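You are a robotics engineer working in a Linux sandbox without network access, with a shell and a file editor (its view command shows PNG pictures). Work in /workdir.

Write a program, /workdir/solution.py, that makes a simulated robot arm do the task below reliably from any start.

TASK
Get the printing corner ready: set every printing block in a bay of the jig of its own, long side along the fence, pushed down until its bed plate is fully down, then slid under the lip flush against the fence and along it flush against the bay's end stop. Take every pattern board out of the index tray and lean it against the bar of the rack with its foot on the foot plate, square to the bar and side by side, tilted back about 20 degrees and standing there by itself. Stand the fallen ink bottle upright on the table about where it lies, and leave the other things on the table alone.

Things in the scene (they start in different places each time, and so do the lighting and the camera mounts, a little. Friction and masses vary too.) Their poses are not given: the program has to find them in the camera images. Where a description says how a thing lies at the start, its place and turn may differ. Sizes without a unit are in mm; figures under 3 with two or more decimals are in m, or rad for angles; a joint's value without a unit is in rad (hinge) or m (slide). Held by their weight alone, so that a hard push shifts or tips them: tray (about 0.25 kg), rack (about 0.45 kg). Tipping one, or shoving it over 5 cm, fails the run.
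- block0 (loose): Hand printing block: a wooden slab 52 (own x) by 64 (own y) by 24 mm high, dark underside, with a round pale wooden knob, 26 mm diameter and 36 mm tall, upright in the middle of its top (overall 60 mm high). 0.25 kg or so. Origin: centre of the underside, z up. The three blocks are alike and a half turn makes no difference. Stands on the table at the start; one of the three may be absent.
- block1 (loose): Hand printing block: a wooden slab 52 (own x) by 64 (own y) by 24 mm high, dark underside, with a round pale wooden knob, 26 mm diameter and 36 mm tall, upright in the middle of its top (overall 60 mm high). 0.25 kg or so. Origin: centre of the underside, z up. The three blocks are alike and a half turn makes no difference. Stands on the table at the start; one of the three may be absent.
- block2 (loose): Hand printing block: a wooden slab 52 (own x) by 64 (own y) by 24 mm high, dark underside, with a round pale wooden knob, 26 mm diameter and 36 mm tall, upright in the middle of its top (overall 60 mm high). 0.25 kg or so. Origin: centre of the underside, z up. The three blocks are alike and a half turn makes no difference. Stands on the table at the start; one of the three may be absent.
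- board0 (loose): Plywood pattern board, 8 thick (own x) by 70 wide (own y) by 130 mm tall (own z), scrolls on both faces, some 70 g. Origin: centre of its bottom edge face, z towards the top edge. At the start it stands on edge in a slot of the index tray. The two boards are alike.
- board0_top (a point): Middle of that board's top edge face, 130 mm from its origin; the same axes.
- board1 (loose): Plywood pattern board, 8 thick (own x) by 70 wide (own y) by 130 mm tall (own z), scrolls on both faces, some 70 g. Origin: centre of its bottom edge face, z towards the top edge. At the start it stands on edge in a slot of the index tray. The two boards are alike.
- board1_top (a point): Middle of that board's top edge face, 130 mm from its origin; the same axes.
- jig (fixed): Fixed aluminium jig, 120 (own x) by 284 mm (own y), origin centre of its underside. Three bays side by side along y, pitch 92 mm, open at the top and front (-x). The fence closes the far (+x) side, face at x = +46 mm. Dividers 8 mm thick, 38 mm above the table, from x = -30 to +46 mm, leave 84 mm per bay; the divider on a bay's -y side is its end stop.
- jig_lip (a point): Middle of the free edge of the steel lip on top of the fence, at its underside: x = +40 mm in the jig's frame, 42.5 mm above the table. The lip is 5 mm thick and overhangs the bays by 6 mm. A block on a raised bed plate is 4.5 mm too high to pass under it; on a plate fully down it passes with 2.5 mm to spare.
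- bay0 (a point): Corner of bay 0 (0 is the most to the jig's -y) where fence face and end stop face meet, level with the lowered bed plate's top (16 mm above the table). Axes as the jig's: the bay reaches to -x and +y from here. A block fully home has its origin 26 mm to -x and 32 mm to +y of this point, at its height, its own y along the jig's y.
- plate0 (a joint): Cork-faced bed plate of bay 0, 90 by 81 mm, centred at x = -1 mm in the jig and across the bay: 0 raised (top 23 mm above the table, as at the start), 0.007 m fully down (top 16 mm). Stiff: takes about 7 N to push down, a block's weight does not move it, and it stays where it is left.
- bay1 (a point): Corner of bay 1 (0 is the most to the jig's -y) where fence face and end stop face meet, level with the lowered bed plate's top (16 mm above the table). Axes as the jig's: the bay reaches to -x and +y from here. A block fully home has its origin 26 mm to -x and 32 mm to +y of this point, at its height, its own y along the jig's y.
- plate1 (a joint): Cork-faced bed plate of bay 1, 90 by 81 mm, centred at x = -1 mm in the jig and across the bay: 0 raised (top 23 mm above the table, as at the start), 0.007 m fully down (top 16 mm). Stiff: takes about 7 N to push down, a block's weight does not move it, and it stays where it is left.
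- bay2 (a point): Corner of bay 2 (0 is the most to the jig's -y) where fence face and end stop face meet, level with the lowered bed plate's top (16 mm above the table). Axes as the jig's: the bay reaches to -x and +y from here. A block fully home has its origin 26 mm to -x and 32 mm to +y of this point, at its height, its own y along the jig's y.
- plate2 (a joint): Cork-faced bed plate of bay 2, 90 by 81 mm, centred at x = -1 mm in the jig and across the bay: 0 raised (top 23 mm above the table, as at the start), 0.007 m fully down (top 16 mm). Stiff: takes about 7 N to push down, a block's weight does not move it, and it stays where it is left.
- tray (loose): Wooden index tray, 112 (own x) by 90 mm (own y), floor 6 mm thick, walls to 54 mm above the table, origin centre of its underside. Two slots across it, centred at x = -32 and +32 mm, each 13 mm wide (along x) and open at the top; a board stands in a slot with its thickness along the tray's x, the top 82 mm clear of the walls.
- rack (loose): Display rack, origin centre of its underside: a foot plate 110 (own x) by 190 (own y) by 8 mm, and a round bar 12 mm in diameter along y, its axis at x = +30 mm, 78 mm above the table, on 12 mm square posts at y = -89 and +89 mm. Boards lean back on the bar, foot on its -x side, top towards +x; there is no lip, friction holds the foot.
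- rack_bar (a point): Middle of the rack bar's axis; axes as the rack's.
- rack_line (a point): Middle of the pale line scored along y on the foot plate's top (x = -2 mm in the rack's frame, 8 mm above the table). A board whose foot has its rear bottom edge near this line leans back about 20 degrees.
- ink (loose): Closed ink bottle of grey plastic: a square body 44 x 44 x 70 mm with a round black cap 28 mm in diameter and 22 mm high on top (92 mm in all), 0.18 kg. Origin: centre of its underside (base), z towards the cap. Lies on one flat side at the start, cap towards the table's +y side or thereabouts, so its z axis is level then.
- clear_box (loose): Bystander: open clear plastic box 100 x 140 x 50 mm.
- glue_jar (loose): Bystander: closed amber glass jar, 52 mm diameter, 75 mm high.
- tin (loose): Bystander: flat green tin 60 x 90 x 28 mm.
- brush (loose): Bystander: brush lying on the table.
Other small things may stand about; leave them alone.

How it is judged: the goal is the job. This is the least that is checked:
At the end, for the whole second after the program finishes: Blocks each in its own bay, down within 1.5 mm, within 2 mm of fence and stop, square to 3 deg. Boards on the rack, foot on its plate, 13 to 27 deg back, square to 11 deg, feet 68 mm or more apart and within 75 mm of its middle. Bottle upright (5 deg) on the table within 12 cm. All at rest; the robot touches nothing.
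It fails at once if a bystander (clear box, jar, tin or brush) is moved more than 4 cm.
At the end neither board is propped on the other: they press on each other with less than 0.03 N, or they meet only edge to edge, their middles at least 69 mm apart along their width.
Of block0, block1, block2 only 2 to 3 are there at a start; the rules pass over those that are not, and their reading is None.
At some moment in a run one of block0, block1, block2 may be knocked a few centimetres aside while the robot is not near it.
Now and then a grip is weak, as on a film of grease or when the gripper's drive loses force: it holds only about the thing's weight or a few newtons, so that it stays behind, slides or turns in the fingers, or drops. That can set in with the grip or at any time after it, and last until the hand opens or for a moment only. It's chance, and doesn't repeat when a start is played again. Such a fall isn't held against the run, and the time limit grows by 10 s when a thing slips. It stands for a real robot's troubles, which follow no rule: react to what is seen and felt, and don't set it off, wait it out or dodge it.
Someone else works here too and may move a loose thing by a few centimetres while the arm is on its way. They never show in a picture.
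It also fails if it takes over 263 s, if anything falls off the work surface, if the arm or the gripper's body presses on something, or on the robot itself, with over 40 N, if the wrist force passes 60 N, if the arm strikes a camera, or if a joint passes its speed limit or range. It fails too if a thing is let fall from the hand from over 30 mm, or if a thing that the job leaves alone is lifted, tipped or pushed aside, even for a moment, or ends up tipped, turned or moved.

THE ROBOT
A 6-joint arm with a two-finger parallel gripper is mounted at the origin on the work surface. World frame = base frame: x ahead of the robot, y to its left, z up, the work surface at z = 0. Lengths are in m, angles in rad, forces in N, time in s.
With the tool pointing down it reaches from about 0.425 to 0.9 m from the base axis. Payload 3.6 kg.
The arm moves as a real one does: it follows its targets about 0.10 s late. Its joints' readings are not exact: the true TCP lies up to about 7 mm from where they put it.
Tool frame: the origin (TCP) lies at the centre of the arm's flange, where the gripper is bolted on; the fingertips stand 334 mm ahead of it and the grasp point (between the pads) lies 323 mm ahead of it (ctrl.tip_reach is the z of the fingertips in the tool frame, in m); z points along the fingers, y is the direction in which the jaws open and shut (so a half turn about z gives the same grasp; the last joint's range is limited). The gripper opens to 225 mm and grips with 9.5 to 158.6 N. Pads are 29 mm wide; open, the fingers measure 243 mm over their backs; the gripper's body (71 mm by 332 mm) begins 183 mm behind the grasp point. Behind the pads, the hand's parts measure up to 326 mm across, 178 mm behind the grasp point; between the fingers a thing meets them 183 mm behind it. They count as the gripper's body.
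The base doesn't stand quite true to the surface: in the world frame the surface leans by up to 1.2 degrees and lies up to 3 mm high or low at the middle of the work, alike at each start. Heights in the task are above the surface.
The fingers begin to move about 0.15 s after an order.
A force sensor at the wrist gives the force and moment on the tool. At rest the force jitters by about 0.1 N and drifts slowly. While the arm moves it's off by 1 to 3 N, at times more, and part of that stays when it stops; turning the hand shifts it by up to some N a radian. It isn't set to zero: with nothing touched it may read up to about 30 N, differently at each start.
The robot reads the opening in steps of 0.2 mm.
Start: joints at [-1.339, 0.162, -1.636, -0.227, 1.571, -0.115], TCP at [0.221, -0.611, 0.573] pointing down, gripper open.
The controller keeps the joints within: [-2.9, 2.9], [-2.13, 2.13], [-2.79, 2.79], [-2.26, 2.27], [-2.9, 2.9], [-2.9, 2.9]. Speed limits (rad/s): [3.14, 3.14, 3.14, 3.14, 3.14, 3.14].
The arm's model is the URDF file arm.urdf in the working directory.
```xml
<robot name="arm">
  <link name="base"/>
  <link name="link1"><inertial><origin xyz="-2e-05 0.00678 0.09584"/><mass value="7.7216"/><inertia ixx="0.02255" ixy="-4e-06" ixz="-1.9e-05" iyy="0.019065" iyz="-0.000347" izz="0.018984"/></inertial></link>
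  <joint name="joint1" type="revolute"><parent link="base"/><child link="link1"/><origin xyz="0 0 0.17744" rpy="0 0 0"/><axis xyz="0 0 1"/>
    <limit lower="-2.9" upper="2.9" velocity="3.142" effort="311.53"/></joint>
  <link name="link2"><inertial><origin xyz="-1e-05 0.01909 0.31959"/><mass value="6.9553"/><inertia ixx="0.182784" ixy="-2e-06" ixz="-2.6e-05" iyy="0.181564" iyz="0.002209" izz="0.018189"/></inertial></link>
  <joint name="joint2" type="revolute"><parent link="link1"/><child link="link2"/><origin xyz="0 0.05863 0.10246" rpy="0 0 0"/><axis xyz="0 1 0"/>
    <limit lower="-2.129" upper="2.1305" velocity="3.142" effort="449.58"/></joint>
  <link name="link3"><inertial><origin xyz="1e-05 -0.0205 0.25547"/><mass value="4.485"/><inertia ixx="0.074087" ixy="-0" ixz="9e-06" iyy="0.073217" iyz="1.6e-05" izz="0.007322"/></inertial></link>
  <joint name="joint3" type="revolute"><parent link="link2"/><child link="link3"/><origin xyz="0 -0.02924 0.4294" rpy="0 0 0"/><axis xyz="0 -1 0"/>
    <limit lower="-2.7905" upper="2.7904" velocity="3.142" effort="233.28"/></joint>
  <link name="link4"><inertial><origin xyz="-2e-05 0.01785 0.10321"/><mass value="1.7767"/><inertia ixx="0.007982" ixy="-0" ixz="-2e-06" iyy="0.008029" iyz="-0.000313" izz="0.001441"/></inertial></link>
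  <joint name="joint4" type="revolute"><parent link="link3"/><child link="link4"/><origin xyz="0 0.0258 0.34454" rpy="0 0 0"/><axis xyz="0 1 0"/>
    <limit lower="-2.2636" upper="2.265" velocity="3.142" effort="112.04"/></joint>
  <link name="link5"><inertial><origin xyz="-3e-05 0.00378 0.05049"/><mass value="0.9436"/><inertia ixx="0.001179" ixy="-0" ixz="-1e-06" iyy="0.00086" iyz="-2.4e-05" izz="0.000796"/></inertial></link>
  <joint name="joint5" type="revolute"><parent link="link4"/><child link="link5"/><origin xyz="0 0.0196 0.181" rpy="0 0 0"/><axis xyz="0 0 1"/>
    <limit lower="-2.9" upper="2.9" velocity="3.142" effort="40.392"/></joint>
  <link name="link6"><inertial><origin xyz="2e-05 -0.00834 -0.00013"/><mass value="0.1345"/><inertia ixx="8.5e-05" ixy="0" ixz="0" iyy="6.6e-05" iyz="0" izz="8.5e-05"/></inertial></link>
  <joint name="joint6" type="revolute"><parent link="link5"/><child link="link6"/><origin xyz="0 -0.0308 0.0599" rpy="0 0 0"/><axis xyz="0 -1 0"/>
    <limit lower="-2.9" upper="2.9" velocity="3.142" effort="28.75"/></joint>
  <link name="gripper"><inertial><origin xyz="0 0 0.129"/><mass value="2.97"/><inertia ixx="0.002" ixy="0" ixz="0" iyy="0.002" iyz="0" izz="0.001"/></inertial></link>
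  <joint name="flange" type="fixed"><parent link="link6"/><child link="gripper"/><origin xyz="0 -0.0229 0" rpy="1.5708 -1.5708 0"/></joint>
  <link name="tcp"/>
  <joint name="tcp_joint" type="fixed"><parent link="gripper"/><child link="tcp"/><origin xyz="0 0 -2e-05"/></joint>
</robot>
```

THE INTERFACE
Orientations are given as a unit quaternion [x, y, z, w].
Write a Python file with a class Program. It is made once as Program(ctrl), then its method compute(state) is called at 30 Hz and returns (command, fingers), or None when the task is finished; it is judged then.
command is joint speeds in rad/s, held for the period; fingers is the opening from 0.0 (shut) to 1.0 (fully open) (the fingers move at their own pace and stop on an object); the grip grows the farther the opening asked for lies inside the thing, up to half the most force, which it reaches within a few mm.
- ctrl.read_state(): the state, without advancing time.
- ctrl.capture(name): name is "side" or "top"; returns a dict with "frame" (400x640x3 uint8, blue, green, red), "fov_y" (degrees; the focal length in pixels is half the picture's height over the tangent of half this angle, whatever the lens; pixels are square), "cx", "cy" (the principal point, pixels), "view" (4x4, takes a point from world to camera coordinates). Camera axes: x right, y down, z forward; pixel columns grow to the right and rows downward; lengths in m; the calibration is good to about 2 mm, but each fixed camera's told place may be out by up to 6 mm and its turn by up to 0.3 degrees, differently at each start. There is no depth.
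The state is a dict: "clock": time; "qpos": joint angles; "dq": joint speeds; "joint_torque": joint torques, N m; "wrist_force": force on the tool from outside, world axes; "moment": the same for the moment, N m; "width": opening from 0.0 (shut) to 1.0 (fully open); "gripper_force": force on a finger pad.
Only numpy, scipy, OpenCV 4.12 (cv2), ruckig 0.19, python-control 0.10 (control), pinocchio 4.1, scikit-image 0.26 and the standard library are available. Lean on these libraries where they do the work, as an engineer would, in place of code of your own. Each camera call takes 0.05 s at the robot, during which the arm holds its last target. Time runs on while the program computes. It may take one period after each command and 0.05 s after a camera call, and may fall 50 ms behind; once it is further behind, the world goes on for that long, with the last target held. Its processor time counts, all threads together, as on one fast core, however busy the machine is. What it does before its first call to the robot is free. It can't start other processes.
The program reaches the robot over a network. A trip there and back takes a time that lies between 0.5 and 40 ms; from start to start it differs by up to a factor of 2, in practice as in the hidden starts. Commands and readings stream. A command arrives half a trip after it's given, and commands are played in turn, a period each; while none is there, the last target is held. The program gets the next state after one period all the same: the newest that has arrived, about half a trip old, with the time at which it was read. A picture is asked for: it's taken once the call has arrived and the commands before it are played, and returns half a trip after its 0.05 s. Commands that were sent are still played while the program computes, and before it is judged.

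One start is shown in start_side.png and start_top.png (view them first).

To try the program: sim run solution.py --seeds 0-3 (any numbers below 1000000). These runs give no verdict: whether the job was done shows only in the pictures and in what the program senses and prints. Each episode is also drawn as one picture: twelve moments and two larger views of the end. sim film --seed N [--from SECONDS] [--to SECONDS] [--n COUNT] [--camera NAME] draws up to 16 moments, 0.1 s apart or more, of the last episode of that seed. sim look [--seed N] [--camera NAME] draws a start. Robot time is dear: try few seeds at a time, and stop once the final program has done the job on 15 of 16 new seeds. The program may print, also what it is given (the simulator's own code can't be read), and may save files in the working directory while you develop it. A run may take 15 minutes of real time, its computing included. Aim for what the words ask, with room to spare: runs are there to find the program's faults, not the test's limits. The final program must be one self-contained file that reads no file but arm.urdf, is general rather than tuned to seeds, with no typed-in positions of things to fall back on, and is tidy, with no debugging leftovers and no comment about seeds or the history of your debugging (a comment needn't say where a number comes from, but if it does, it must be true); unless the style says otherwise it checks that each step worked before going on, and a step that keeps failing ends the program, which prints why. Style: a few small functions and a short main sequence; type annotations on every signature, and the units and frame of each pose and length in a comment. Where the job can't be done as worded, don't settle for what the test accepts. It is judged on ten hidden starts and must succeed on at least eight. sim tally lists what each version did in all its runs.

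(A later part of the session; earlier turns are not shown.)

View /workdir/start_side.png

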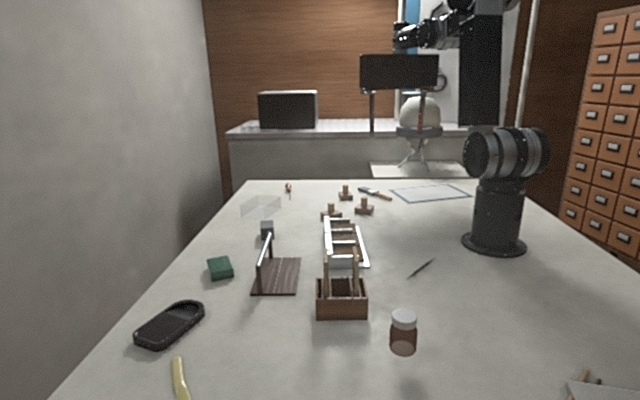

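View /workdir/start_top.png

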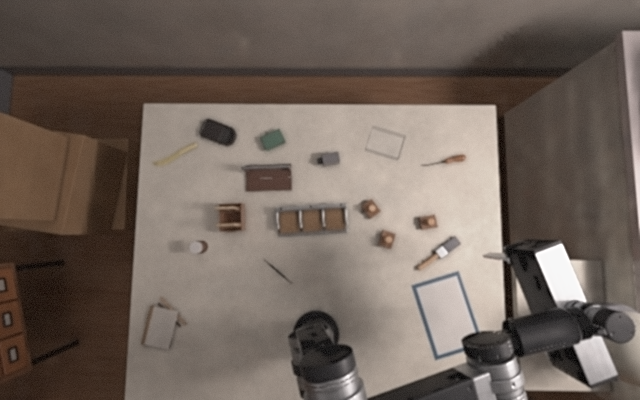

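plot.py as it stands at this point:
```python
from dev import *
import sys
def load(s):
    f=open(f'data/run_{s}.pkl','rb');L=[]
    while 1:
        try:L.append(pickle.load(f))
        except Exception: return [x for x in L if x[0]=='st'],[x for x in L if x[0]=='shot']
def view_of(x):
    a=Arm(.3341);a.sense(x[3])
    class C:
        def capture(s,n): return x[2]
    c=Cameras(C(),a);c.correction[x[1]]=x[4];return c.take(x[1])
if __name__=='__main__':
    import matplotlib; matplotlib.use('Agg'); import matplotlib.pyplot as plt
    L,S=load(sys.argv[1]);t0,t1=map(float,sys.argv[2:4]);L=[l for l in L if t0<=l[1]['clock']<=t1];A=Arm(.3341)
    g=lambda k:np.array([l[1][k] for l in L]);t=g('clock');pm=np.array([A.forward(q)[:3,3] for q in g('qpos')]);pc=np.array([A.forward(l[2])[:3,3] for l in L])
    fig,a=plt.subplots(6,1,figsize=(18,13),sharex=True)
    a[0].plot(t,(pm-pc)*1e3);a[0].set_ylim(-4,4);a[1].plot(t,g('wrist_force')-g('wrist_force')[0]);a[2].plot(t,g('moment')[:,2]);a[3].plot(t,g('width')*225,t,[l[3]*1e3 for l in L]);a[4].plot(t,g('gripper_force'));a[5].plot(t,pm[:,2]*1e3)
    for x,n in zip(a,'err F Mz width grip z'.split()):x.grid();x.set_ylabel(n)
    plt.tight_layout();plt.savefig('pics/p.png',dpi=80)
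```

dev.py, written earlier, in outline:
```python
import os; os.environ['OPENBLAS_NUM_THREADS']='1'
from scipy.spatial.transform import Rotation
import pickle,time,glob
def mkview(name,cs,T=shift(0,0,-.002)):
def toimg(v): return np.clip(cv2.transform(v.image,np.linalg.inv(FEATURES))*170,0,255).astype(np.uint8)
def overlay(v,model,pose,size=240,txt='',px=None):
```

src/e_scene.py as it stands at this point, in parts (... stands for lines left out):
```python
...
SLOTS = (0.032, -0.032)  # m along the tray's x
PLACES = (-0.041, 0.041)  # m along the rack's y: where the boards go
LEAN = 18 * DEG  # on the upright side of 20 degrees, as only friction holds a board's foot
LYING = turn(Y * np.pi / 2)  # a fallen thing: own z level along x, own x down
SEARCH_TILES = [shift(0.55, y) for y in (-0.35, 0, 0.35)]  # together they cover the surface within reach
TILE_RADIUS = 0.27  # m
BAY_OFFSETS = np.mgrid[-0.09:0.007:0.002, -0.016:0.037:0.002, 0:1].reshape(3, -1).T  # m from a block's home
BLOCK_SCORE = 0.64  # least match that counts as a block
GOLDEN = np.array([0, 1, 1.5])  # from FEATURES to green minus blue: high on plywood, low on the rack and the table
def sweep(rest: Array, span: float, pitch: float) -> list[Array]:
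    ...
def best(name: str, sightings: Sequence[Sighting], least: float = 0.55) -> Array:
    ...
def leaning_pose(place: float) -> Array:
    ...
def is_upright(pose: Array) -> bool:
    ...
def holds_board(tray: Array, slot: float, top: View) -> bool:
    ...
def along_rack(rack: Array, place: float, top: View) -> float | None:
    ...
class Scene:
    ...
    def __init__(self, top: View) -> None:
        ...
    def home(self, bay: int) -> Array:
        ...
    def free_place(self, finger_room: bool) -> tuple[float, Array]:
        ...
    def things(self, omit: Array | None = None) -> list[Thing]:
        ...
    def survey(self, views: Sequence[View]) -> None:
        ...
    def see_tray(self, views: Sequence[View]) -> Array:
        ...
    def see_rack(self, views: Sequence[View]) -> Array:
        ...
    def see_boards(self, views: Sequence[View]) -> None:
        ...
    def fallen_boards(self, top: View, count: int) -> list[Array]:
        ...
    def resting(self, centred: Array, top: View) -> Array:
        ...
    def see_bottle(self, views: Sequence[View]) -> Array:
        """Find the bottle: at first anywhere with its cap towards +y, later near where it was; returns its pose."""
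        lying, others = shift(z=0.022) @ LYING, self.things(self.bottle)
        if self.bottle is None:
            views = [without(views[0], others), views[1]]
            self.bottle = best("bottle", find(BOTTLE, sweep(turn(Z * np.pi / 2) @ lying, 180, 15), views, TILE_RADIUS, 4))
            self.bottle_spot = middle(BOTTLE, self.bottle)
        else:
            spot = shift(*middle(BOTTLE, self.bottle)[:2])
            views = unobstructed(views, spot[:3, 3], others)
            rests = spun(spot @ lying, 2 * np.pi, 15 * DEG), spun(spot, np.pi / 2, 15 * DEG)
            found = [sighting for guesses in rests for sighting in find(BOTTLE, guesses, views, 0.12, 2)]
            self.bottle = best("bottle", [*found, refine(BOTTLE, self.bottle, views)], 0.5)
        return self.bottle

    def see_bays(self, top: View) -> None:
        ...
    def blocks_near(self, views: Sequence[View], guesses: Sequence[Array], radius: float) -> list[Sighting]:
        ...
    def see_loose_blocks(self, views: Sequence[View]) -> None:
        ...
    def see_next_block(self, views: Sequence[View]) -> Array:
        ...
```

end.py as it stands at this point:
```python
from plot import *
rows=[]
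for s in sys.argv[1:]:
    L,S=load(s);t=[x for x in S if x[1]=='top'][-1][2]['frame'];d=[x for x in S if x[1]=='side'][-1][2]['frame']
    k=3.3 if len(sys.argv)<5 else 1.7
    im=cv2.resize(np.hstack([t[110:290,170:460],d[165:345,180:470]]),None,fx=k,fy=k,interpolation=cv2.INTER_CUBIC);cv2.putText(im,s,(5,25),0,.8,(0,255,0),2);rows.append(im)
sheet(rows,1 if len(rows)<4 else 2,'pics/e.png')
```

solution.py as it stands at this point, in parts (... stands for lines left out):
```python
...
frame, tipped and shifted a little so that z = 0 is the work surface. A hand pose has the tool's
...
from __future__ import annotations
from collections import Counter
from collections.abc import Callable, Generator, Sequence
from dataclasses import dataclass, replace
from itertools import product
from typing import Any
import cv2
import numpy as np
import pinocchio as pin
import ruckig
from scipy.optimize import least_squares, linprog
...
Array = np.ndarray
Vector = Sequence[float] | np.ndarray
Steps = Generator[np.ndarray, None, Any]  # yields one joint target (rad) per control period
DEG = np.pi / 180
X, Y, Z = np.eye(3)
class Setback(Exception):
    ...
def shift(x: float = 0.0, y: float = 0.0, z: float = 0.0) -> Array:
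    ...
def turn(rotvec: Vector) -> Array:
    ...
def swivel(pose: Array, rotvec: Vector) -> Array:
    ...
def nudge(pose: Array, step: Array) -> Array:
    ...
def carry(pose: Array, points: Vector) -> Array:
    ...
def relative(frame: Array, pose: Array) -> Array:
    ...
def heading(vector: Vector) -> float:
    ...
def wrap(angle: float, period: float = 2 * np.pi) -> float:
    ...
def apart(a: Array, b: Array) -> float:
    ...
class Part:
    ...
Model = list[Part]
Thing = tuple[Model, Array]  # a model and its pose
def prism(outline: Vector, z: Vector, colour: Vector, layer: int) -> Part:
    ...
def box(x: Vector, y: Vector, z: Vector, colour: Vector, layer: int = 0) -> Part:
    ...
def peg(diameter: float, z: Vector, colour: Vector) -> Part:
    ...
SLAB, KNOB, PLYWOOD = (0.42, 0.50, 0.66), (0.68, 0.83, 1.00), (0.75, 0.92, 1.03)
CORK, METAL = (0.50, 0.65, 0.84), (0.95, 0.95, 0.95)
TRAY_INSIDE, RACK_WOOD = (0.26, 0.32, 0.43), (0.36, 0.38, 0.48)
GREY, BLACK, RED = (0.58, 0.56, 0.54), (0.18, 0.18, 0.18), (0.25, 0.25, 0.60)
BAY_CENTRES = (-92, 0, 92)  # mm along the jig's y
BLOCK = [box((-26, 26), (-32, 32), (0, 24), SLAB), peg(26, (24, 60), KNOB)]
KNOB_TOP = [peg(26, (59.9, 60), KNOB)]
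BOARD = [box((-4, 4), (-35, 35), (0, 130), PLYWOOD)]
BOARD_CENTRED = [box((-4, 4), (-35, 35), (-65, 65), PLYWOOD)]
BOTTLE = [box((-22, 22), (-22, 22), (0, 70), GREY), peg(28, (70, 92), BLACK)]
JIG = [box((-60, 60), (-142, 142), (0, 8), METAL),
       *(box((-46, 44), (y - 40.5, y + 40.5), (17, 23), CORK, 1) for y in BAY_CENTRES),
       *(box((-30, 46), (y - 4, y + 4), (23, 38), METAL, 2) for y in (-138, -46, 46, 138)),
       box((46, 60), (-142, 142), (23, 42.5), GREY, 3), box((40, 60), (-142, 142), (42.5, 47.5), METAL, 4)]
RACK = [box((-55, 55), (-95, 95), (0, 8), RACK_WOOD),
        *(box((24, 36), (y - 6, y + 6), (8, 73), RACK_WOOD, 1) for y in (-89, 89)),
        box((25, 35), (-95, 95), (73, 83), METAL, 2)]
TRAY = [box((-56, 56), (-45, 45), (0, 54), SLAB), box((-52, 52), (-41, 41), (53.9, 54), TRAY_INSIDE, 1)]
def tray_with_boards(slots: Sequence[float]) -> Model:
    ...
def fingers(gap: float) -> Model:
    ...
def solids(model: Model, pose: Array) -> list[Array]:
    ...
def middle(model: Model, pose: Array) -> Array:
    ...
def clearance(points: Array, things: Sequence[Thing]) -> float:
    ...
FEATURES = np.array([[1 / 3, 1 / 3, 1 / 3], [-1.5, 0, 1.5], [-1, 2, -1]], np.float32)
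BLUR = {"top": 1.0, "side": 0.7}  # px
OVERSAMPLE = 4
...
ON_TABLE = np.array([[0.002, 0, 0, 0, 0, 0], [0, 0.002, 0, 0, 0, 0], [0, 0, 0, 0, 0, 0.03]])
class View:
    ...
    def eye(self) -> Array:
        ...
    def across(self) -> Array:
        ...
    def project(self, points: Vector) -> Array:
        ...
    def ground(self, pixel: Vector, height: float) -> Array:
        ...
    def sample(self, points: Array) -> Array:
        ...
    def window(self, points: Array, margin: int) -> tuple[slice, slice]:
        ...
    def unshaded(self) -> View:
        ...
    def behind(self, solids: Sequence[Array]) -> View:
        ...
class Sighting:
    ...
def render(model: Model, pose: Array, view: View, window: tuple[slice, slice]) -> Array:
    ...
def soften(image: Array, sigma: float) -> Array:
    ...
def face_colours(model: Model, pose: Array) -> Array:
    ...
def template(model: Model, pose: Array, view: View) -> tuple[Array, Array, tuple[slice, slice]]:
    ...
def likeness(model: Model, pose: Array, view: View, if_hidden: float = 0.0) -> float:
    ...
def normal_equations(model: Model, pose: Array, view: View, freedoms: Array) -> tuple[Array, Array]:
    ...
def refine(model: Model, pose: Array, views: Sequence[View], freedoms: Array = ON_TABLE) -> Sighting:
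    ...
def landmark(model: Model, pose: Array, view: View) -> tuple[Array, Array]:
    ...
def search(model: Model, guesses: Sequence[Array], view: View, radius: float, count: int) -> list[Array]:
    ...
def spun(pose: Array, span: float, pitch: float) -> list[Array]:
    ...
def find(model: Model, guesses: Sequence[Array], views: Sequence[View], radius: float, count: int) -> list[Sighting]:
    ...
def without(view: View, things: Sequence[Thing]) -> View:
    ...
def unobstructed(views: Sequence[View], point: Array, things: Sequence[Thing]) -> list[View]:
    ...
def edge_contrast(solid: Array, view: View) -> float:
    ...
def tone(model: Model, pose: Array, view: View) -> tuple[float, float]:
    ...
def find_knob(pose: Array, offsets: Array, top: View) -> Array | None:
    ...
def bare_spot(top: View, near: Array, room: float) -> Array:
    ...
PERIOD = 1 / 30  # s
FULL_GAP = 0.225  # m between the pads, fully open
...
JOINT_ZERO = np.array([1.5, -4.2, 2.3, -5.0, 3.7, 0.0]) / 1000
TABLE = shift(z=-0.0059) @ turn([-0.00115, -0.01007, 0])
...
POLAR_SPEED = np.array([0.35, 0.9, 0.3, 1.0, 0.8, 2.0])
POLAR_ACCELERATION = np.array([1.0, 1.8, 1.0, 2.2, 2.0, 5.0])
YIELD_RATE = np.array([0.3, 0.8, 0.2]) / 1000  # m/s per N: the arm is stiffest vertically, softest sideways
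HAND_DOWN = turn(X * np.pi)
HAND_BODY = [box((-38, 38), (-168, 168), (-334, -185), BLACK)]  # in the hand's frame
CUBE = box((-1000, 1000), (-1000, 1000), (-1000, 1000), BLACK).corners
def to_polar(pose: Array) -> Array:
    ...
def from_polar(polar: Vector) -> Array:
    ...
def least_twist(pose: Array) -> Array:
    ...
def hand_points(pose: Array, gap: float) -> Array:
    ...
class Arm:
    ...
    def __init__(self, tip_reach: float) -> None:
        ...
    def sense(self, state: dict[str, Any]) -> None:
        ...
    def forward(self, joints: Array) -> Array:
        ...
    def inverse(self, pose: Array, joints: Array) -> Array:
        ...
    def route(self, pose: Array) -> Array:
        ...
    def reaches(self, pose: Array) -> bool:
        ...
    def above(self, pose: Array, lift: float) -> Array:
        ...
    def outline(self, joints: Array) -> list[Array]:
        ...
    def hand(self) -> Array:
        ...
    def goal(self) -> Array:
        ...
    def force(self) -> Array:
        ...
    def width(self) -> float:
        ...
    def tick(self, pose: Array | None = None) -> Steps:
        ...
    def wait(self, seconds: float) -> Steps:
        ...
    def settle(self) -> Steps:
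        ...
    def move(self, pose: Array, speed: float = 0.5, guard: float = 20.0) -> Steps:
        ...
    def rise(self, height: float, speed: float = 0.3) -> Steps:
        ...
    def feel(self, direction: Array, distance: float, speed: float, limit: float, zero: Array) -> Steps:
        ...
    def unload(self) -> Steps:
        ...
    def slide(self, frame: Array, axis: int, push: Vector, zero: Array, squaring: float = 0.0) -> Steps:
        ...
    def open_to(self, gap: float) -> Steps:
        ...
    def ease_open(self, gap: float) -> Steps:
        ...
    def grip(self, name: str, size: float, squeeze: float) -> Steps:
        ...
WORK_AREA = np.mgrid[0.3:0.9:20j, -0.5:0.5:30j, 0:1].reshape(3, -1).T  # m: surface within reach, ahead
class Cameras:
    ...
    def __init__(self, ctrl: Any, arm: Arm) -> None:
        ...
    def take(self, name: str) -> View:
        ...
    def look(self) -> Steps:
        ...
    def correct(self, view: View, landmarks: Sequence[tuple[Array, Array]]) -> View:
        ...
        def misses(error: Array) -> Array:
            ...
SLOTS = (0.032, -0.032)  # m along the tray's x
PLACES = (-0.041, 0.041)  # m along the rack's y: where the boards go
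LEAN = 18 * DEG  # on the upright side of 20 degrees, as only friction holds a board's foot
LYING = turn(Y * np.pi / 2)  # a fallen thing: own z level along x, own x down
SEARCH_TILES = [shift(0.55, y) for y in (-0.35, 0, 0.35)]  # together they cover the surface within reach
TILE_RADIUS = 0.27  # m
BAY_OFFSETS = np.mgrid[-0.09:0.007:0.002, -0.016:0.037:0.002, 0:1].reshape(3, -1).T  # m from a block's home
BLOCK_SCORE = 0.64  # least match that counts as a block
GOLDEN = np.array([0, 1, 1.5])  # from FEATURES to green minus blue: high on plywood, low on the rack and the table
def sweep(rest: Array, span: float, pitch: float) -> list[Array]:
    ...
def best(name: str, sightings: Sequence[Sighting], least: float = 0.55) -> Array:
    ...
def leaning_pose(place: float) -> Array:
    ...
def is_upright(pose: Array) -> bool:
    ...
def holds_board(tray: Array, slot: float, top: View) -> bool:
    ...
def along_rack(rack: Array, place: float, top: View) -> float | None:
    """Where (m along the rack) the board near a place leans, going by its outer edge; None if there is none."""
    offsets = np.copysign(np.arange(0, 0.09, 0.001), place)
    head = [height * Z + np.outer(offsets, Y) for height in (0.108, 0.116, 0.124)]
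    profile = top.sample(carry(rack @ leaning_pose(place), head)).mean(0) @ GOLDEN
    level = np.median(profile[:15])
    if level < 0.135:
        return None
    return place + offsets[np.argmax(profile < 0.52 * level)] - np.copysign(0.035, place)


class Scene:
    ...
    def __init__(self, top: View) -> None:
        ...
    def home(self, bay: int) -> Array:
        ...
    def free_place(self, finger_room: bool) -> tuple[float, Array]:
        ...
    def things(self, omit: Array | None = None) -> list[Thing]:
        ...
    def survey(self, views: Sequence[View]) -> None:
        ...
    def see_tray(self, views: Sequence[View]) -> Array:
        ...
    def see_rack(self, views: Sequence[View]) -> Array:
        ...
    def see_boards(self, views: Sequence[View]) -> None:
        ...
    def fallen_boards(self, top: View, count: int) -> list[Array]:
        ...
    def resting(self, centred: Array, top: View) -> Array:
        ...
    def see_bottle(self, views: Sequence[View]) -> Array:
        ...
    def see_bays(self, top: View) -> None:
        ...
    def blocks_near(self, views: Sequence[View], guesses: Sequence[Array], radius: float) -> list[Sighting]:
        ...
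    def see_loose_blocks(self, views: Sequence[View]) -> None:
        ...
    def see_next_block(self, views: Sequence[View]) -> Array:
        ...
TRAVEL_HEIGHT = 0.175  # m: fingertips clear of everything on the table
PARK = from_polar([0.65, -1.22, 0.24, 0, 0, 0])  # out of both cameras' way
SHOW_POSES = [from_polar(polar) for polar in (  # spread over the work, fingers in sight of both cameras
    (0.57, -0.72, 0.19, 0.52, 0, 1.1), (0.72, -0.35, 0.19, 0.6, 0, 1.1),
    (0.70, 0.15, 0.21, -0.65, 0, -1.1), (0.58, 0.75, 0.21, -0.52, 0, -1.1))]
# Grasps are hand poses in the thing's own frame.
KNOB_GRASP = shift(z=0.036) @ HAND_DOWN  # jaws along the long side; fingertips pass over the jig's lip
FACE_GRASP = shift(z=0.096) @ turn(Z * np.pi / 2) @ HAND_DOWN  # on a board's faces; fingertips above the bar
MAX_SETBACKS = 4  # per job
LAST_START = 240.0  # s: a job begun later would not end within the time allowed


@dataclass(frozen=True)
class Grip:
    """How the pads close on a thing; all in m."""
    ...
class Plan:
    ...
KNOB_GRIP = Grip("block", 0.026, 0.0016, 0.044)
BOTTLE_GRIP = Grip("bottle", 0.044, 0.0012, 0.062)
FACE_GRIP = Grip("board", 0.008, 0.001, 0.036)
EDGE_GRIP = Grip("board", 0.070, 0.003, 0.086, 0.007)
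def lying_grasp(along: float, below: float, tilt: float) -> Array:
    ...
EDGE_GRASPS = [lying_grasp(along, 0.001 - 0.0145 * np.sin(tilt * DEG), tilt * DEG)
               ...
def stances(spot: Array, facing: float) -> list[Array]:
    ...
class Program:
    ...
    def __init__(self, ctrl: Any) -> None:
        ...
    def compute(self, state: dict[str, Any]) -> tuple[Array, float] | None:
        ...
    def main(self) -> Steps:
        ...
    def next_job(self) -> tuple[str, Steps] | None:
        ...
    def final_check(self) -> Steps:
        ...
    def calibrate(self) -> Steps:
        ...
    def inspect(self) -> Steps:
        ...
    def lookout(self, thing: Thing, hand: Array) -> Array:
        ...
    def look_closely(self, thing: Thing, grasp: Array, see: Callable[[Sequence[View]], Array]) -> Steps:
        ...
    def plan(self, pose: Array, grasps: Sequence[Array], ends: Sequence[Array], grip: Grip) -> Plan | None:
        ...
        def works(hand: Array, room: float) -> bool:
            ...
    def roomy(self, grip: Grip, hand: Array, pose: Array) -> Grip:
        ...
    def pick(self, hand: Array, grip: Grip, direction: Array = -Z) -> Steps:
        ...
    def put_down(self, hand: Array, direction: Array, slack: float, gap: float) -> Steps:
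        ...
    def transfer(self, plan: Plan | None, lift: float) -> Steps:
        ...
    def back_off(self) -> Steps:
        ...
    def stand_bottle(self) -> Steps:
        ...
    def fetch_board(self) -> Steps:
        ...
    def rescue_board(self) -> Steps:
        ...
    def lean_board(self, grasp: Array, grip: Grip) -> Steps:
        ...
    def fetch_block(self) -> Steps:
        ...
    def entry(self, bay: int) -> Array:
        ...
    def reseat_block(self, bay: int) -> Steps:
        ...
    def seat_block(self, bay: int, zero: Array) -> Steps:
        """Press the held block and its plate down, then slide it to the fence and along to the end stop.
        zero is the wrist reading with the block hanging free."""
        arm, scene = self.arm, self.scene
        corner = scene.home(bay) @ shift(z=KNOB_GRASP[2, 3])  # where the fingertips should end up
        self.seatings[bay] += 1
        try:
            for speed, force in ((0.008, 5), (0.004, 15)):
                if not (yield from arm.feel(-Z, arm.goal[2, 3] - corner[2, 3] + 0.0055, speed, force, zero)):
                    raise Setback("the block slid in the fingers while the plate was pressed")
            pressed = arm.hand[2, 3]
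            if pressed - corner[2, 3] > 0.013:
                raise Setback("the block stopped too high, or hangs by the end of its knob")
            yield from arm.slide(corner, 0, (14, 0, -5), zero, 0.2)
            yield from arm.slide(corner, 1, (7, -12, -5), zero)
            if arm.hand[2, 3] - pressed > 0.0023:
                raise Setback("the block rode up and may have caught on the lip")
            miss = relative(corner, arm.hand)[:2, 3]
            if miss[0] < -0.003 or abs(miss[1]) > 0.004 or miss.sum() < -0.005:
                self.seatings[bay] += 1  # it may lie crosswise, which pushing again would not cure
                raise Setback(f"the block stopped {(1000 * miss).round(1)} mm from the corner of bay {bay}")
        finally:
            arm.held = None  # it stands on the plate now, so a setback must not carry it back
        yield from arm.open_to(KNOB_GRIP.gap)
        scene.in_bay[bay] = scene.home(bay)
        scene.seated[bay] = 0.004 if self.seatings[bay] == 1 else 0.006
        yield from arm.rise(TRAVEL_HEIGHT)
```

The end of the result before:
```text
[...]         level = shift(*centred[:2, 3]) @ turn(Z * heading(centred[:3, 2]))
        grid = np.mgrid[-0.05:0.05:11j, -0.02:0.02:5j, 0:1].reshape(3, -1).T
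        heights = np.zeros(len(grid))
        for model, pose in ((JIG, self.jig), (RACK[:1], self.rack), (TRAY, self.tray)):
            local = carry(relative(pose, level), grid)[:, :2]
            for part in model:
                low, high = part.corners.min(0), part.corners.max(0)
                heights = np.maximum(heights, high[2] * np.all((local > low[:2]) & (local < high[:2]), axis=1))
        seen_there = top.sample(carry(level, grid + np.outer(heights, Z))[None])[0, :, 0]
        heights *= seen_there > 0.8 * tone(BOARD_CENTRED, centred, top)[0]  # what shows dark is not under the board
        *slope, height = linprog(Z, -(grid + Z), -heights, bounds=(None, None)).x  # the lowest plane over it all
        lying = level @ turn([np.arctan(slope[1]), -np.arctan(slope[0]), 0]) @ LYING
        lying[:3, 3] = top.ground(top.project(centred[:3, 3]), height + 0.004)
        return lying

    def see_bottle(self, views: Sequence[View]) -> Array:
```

```bash
cd /workdir && python - <<'E'
p='src/a_head.py'; s=open(p).read()
a=s.index('def wrap('); b=s.index('def apart'); w=s[a:b]
open(p,'w').write(s[:a]+s[b:])
for p in ('wrap.py','dev.py'): open(p,'a').write('\n'+w)
p='src/e_scene.py'; s=open(p).read()
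s=s.replace('''            self.bottle = best("bottle", find(BOTTLE, sweep(turn(Z * np.pi / 2) @ lying, 180, 15), views, TILE_RADIUS, 4))
''','''            guesses = sweep(turn(Z * np.pi / 2) @ lying, 180, 15)
            self.bottle = best("bottle", find(BOTTLE, guesses, views, TILE_RADIUS, 4))
''')
open(p,'w').write(s)
E
cat > t31.py <<'E'
from plot import *
import dev
from multiprocessing import Pool
def one(s):
    L,S=load(s);tops=[x for x in S if x[1]=='top']
    V=[view_of(S[0][:4]+(S[-2][4],)),view_of(S[1][:4]+(S[-1][4],))];E=[view_of(S[-2]),view_of(S[-1])]
    sc=Scene(V[0]);sc.survey(V)
    lv=[np.median(v.sample(carry(sc.rack@leaning_pose(y),[h*Z+np.outer(np.sign(y)*np.arange(15)*.001,Y) for h in (.108,.116,.124)])).mean(0)@GOLDEN) for v in (V[0],E[0]) for y in PLACES]
    dev.BLOCK_SCORE=.3
    a=[x.score for x in sc.blocks_near(V,sweep(np.eye(4),180,15),TILE_RADIUS)]
    bs=[x.score for x in find(BOTTLE,sweep(turn(Z*np.pi/2)@shift(z=.022)@LYING,180,15),[without(V[0],sc.things(sc.bottle)[:3]),V[1]],TILE_RADIUS,4)]
    dev.BLOCK_SCORE=.64
    print(s,'level',np.array(lv),'blocks',np.array(a),'bottle',np.array(bs[:2]))
Pool(3).map(one,sys.argv[1:])
E
python t31.py 0 1 3 6 7 13 10 11 14 15 16 17 18 19 21 23 20 22 100 101 102 103 104 105 106 107
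```

```text
6 level [-0.01 -0.01  0.21  0.21] blocks [0.86 0.86 0.85] bottle [0.67 0.38]
7 level [0.   0.   0.27 0.25] blocks [0.85 0.82 0.8 ] bottle [0.83 0.54]
13 level [0.03 0.03 0.3  0.3 ] blocks [0.88 0.88 0.87] bottle [0.81 0.43]
18 level [-0.   -0.01  0.29  0.27] blocks [0.86 0.85 0.43] bottle [0.85 0.57]
19 level [-0.   -0.    0.38  0.34] blocks [0.87 0.83 0.36] bottle [0.87 0.49]
21 level [-0.02 -0.02  0.3   0.29] blocks [0.87 0.87 0.84] bottle [0.85 0.46]
100 level [-0.02 -0.01  0.27  0.24] blocks [0.86 0.84 0.76] bottle [0.74 0.35]
101 level [-0.02 -0.01  0.22  0.21] blocks [0.86 0.85 0.36] bottle [0.8  0.54]
102 level [-0.   -0.01  0.3   0.28] blocks [0.9  0.9  0.31] bottle [0.76 0.4 ]
10 level [-0.   -0.02  0.27  0.24] blocks [0.88 0.83 0.8 ] bottle [0.73 0.51]
11 level [0.02 0.01 0.3  0.29] blocks [0.78 0.78 0.43] bottle [0.88 0.56]
14 level [-0.02 -0.01  0.36  0.36] blocks [0.85 0.84 0.84 0.46] bottle [0.82 0.55]
23 level [-0.01 -0.01  0.36  0.32] blocks [0.88 0.85 0.82] bottle [0.84 0.42]
20 level [-0.03 -0.04  0.26  0.24] blocks [0.79 0.7 ] bottle [0.84 0.54]
22 level [-0.02 -0.01  0.25  0.25] blocks [0.88 0.85 0.41] bottle [0.8  0.51]
106 level [-0.02 -0.02  0.32 -0.03] blocks [0.93 0.91 0.45] bottle [0.76 0.5 ]
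107 level [-0.01 -0.01  0.29  0.29] blocks [0.9  0.9  0.87] bottle [0.78 0.46]
0 level [-0.   -0.01  0.31  0.28] blocks [0.86 0.77 0.36] bottle [0.8  0.53]
1 level [0.02 0.01 0.47 0.47] blocks [0.92 0.9  0.55] bottle [0.75 0.58]
3 level [-0.01 -0.    0.29  0.27] blocks [0.81 0.79 0.76] bottle [0.8  0.45]
15 level [-0.01 -0.01  0.37  0.35] blocks [0.94 0.92 0.44] bottle [0.82 0.47]
16 level [0.05 0.03 0.35 0.34] blocks [0.93 0.89 0.53] bottle [0.84 0.41]
17 level [0.03 0.02 0.2  0.18] blocks [0.86 0.85 0.83] bottle [0.84 0.45]
103 level [0.03 0.03 0.29 0.29] blocks [0.84 0.8  0.76] bottle [0.84 0.49]
104 level [0.01 0.01 0.35 0.34] blocks [0.88 0.88 0.35] bottle [0.86 0.48]
105 level [0.03 0.02 0.33 0.29] blocks [0.91 0.9  0.89] bottle [0.86 0.53]
```

```bash
cd /workdir && sed -i 's/level < 0.135/level < 0.11/' src/e_scene.py && cat src/*.py > solution.py && md5sum solution.py && cat > fin.sh <<'E'
#!/bin/bash
cd /workdir
printf '%s\n' "$@" | xargs -P 3 -I{} sh -c 'sim run solution.py --seeds {} > out/f{}.txt 2>&1'
for s in "$@"; do grep -v '^1 run' out/f$s.txt | sed 's/(forces smoothed.*limit)//'; done
E
chmod +x fin.sh; ./fin.sh 200 201 202 203; cp $(grep -o '/workdir/pics/film.*png' out/f200.txt) pics/a.png
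```

View /workdir/pics/a.png

```text
2b958da717f7fe0a16f2750ab49e225e  solution.py
seed 200: ran (142.38 s, 4.78 s of it while the program computed)
  peaks : {'wrist_N': 33.4, 'joint_speed': 0.67}
  printed:
    Setback with the block: the block slid in the fingers while the plate was pressed.
    Setback with the block: the block slid in the fingers while the plate was pressed.
    Done: 2 blocks home, both boards on the rack, bottle upright.
seed 200 drawn, picture: /workdir/pics/film_89_200.png
seed 201: ran (110.2 s, 3.12 s of it while the program computed)
  peaks : {'wrist_N': 32.35, 'joint_speed': 0.67}; upsets: ['block1 knocked at 10.1 s']
  printed:
    Done: 2 blocks home, both boards on the rack, bottle upright.
seed 201 drawn, picture: /workdir/pics/film_90_201.png
seed 202: ran (162.79 s, 5.25 s of it while the program computed)
  peaks : {'wrist_N': 33.35, 'joint_speed': 0.69}; upsets: ['block0 knocked at 31.5 s']
  printed:
    Setback with the block: the block stopped [-3.9  2.1] mm from the corner of bay 0.
    Setback with the block: the block slipped out of the hand.
    Done: 2 blocks home, both boards on the rack, bottle upright.
seed 202 drawn, picture: /workdir/pics/film_91_202.png
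seed 203: ran (159.46 s, 4.66 s of it while the program computed)
  peaks : {'wrist_N': 34.29, 'joint_speed': 0.69}; upsets: ['block0 was moved 23 mm at 2.8 s', 'block2 knocked at 13.7 s']
  printed:
    Setback with the block: the block slipped out of the hand.
    Setback with the block: the block slid in the fingers while the plate was pressed.
    Done: 3 blocks home, both boards on the rack, bottle upright.
seed 203 drawn, picture: /workdir/pics/film_92_203.png
```

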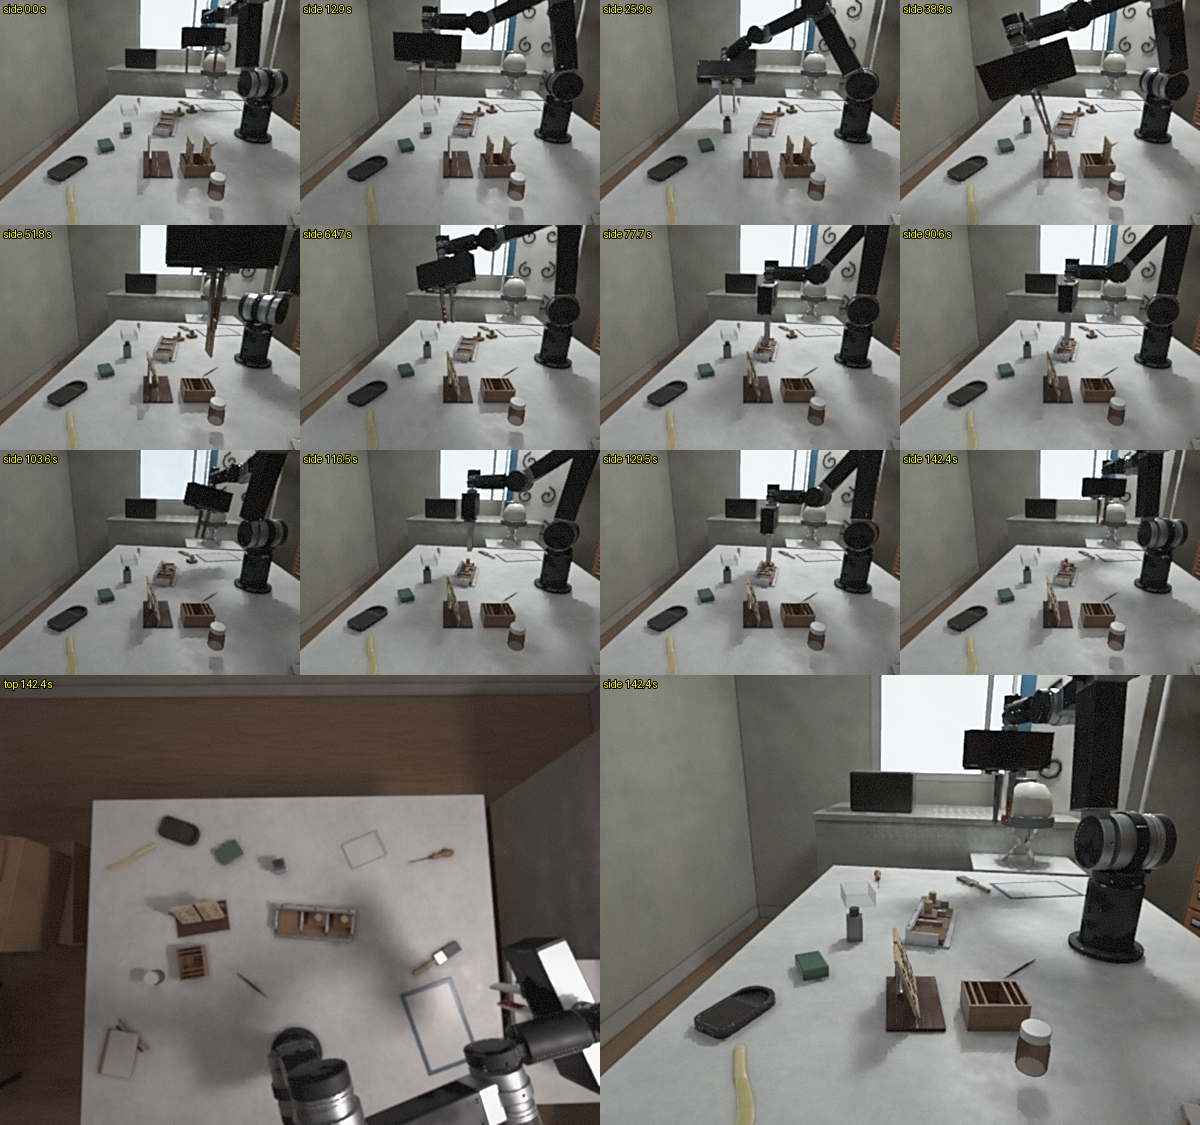

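```bash
cd /workdir && python - <<'E'
p='src/f_task.py'; s=open(p).read()
s=s.replace("MAX_SETBACKS = 4  # per job","MAX_SETBACKS = 7  # per kind of job")
s=s.replace('''            if miss[0] < -0.003 or abs(miss[1]) > 0.004 or miss.sum() < -0.005:
                self.seatings[bay] += 1  # it may lie crosswise, which pushing again would not cure
''','''            if miss[1] < -0.004 or miss.sum() < -0.005:
                self.seatings[bay] += 1  # pushing again would not cure this
                raise Setback(f"the block seems to lie crosswise in bay {bay}")
            if miss[0] < -0.003 or miss[1] > 0.004:
''')
open(p,'w').write(s)
E
cat src/*.py > solution.py; md5sum solution.py
cat > ends.py <<'E'
import cv2,numpy as np,sys,re
rows=[]
for s in sys.argv[1:]:
    im=cv2.imread(re.search(r'/workdir/pics/film\S*png',open(f'out/f{s}.txt').read())[0])
    a=cv2.resize(im[90:205,50:250],(400,230),interpolation=cv2.INTER_CUBIC)
    r=cv2.resize(np.hstack([a,im[855:1085,700:1100],im[800:1030,100:480]]),None,fx=1.65,fy=1.65,interpolation=cv2.INTER_CUBIC);cv2.putText(r,s,(5,25),0,.8,(0,255,0),2);rows.append(r)
cv2.imwrite('pics/e.png',np.vstack(rows))
E
./fin.sh 204 205 206 207; python ends.py 204 205 206 207
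```

View /workdir/pics/e.png

```text
af49a4cf42fdbd0924c55a69e60d3a01  solution.py
seed 204: ran (112.02 s, 3.21 s of it while the program computed)
  peaks : {'wrist_N': 32.97, 'joint_speed': 0.68}; upsets: ['block0 knocked at 22.3 s']
  printed:
    Done: 2 blocks home, both boards on the rack, bottle upright.
seed 204 drawn, picture: /workdir/pics/film_94_204.png
seed 205: ran (111.31 s, 3.29 s of it while the program computed)
  peaks : {'wrist_N': 32.57, 'joint_speed': 0.69}; upsets: ['block0 was moved 21 mm at 1.3 s', 'block0 knocked at 12.6 s']
  printed:
    Done: 2 blocks home, both boards on the rack, bottle upright.
seed 205 drawn, picture: /workdir/pics/film_93_205.png
seed 206: ran (136.89 s, 3.57 s of it while the program computed)
  peaks : {'wrist_N': 32.51, 'joint_speed': 0.7}; upsets: ['block0 was moved 22 mm at 2.5 s', 'block1 knocked at 56.1 s']
  printed:
    Done: 3 blocks home, both boards on the rack, bottle upright.
seed 206 drawn, picture: /workdir/pics/film_95_206.png
seed 207: ran (132.35 s, 3.22 s of it while the program computed)
  peaks : {'wrist_N': 35.98, 'joint_speed': 0.68}; upsets: ['block0 was moved 16 mm at 1.1 s', 'block1 knocked at 43.1 s']
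  printed:
    Done: 3 blocks home, both boards on the rack, bottle upright.
seed 207 drawn, picture: /workdir/pics/film_96_207.png
```

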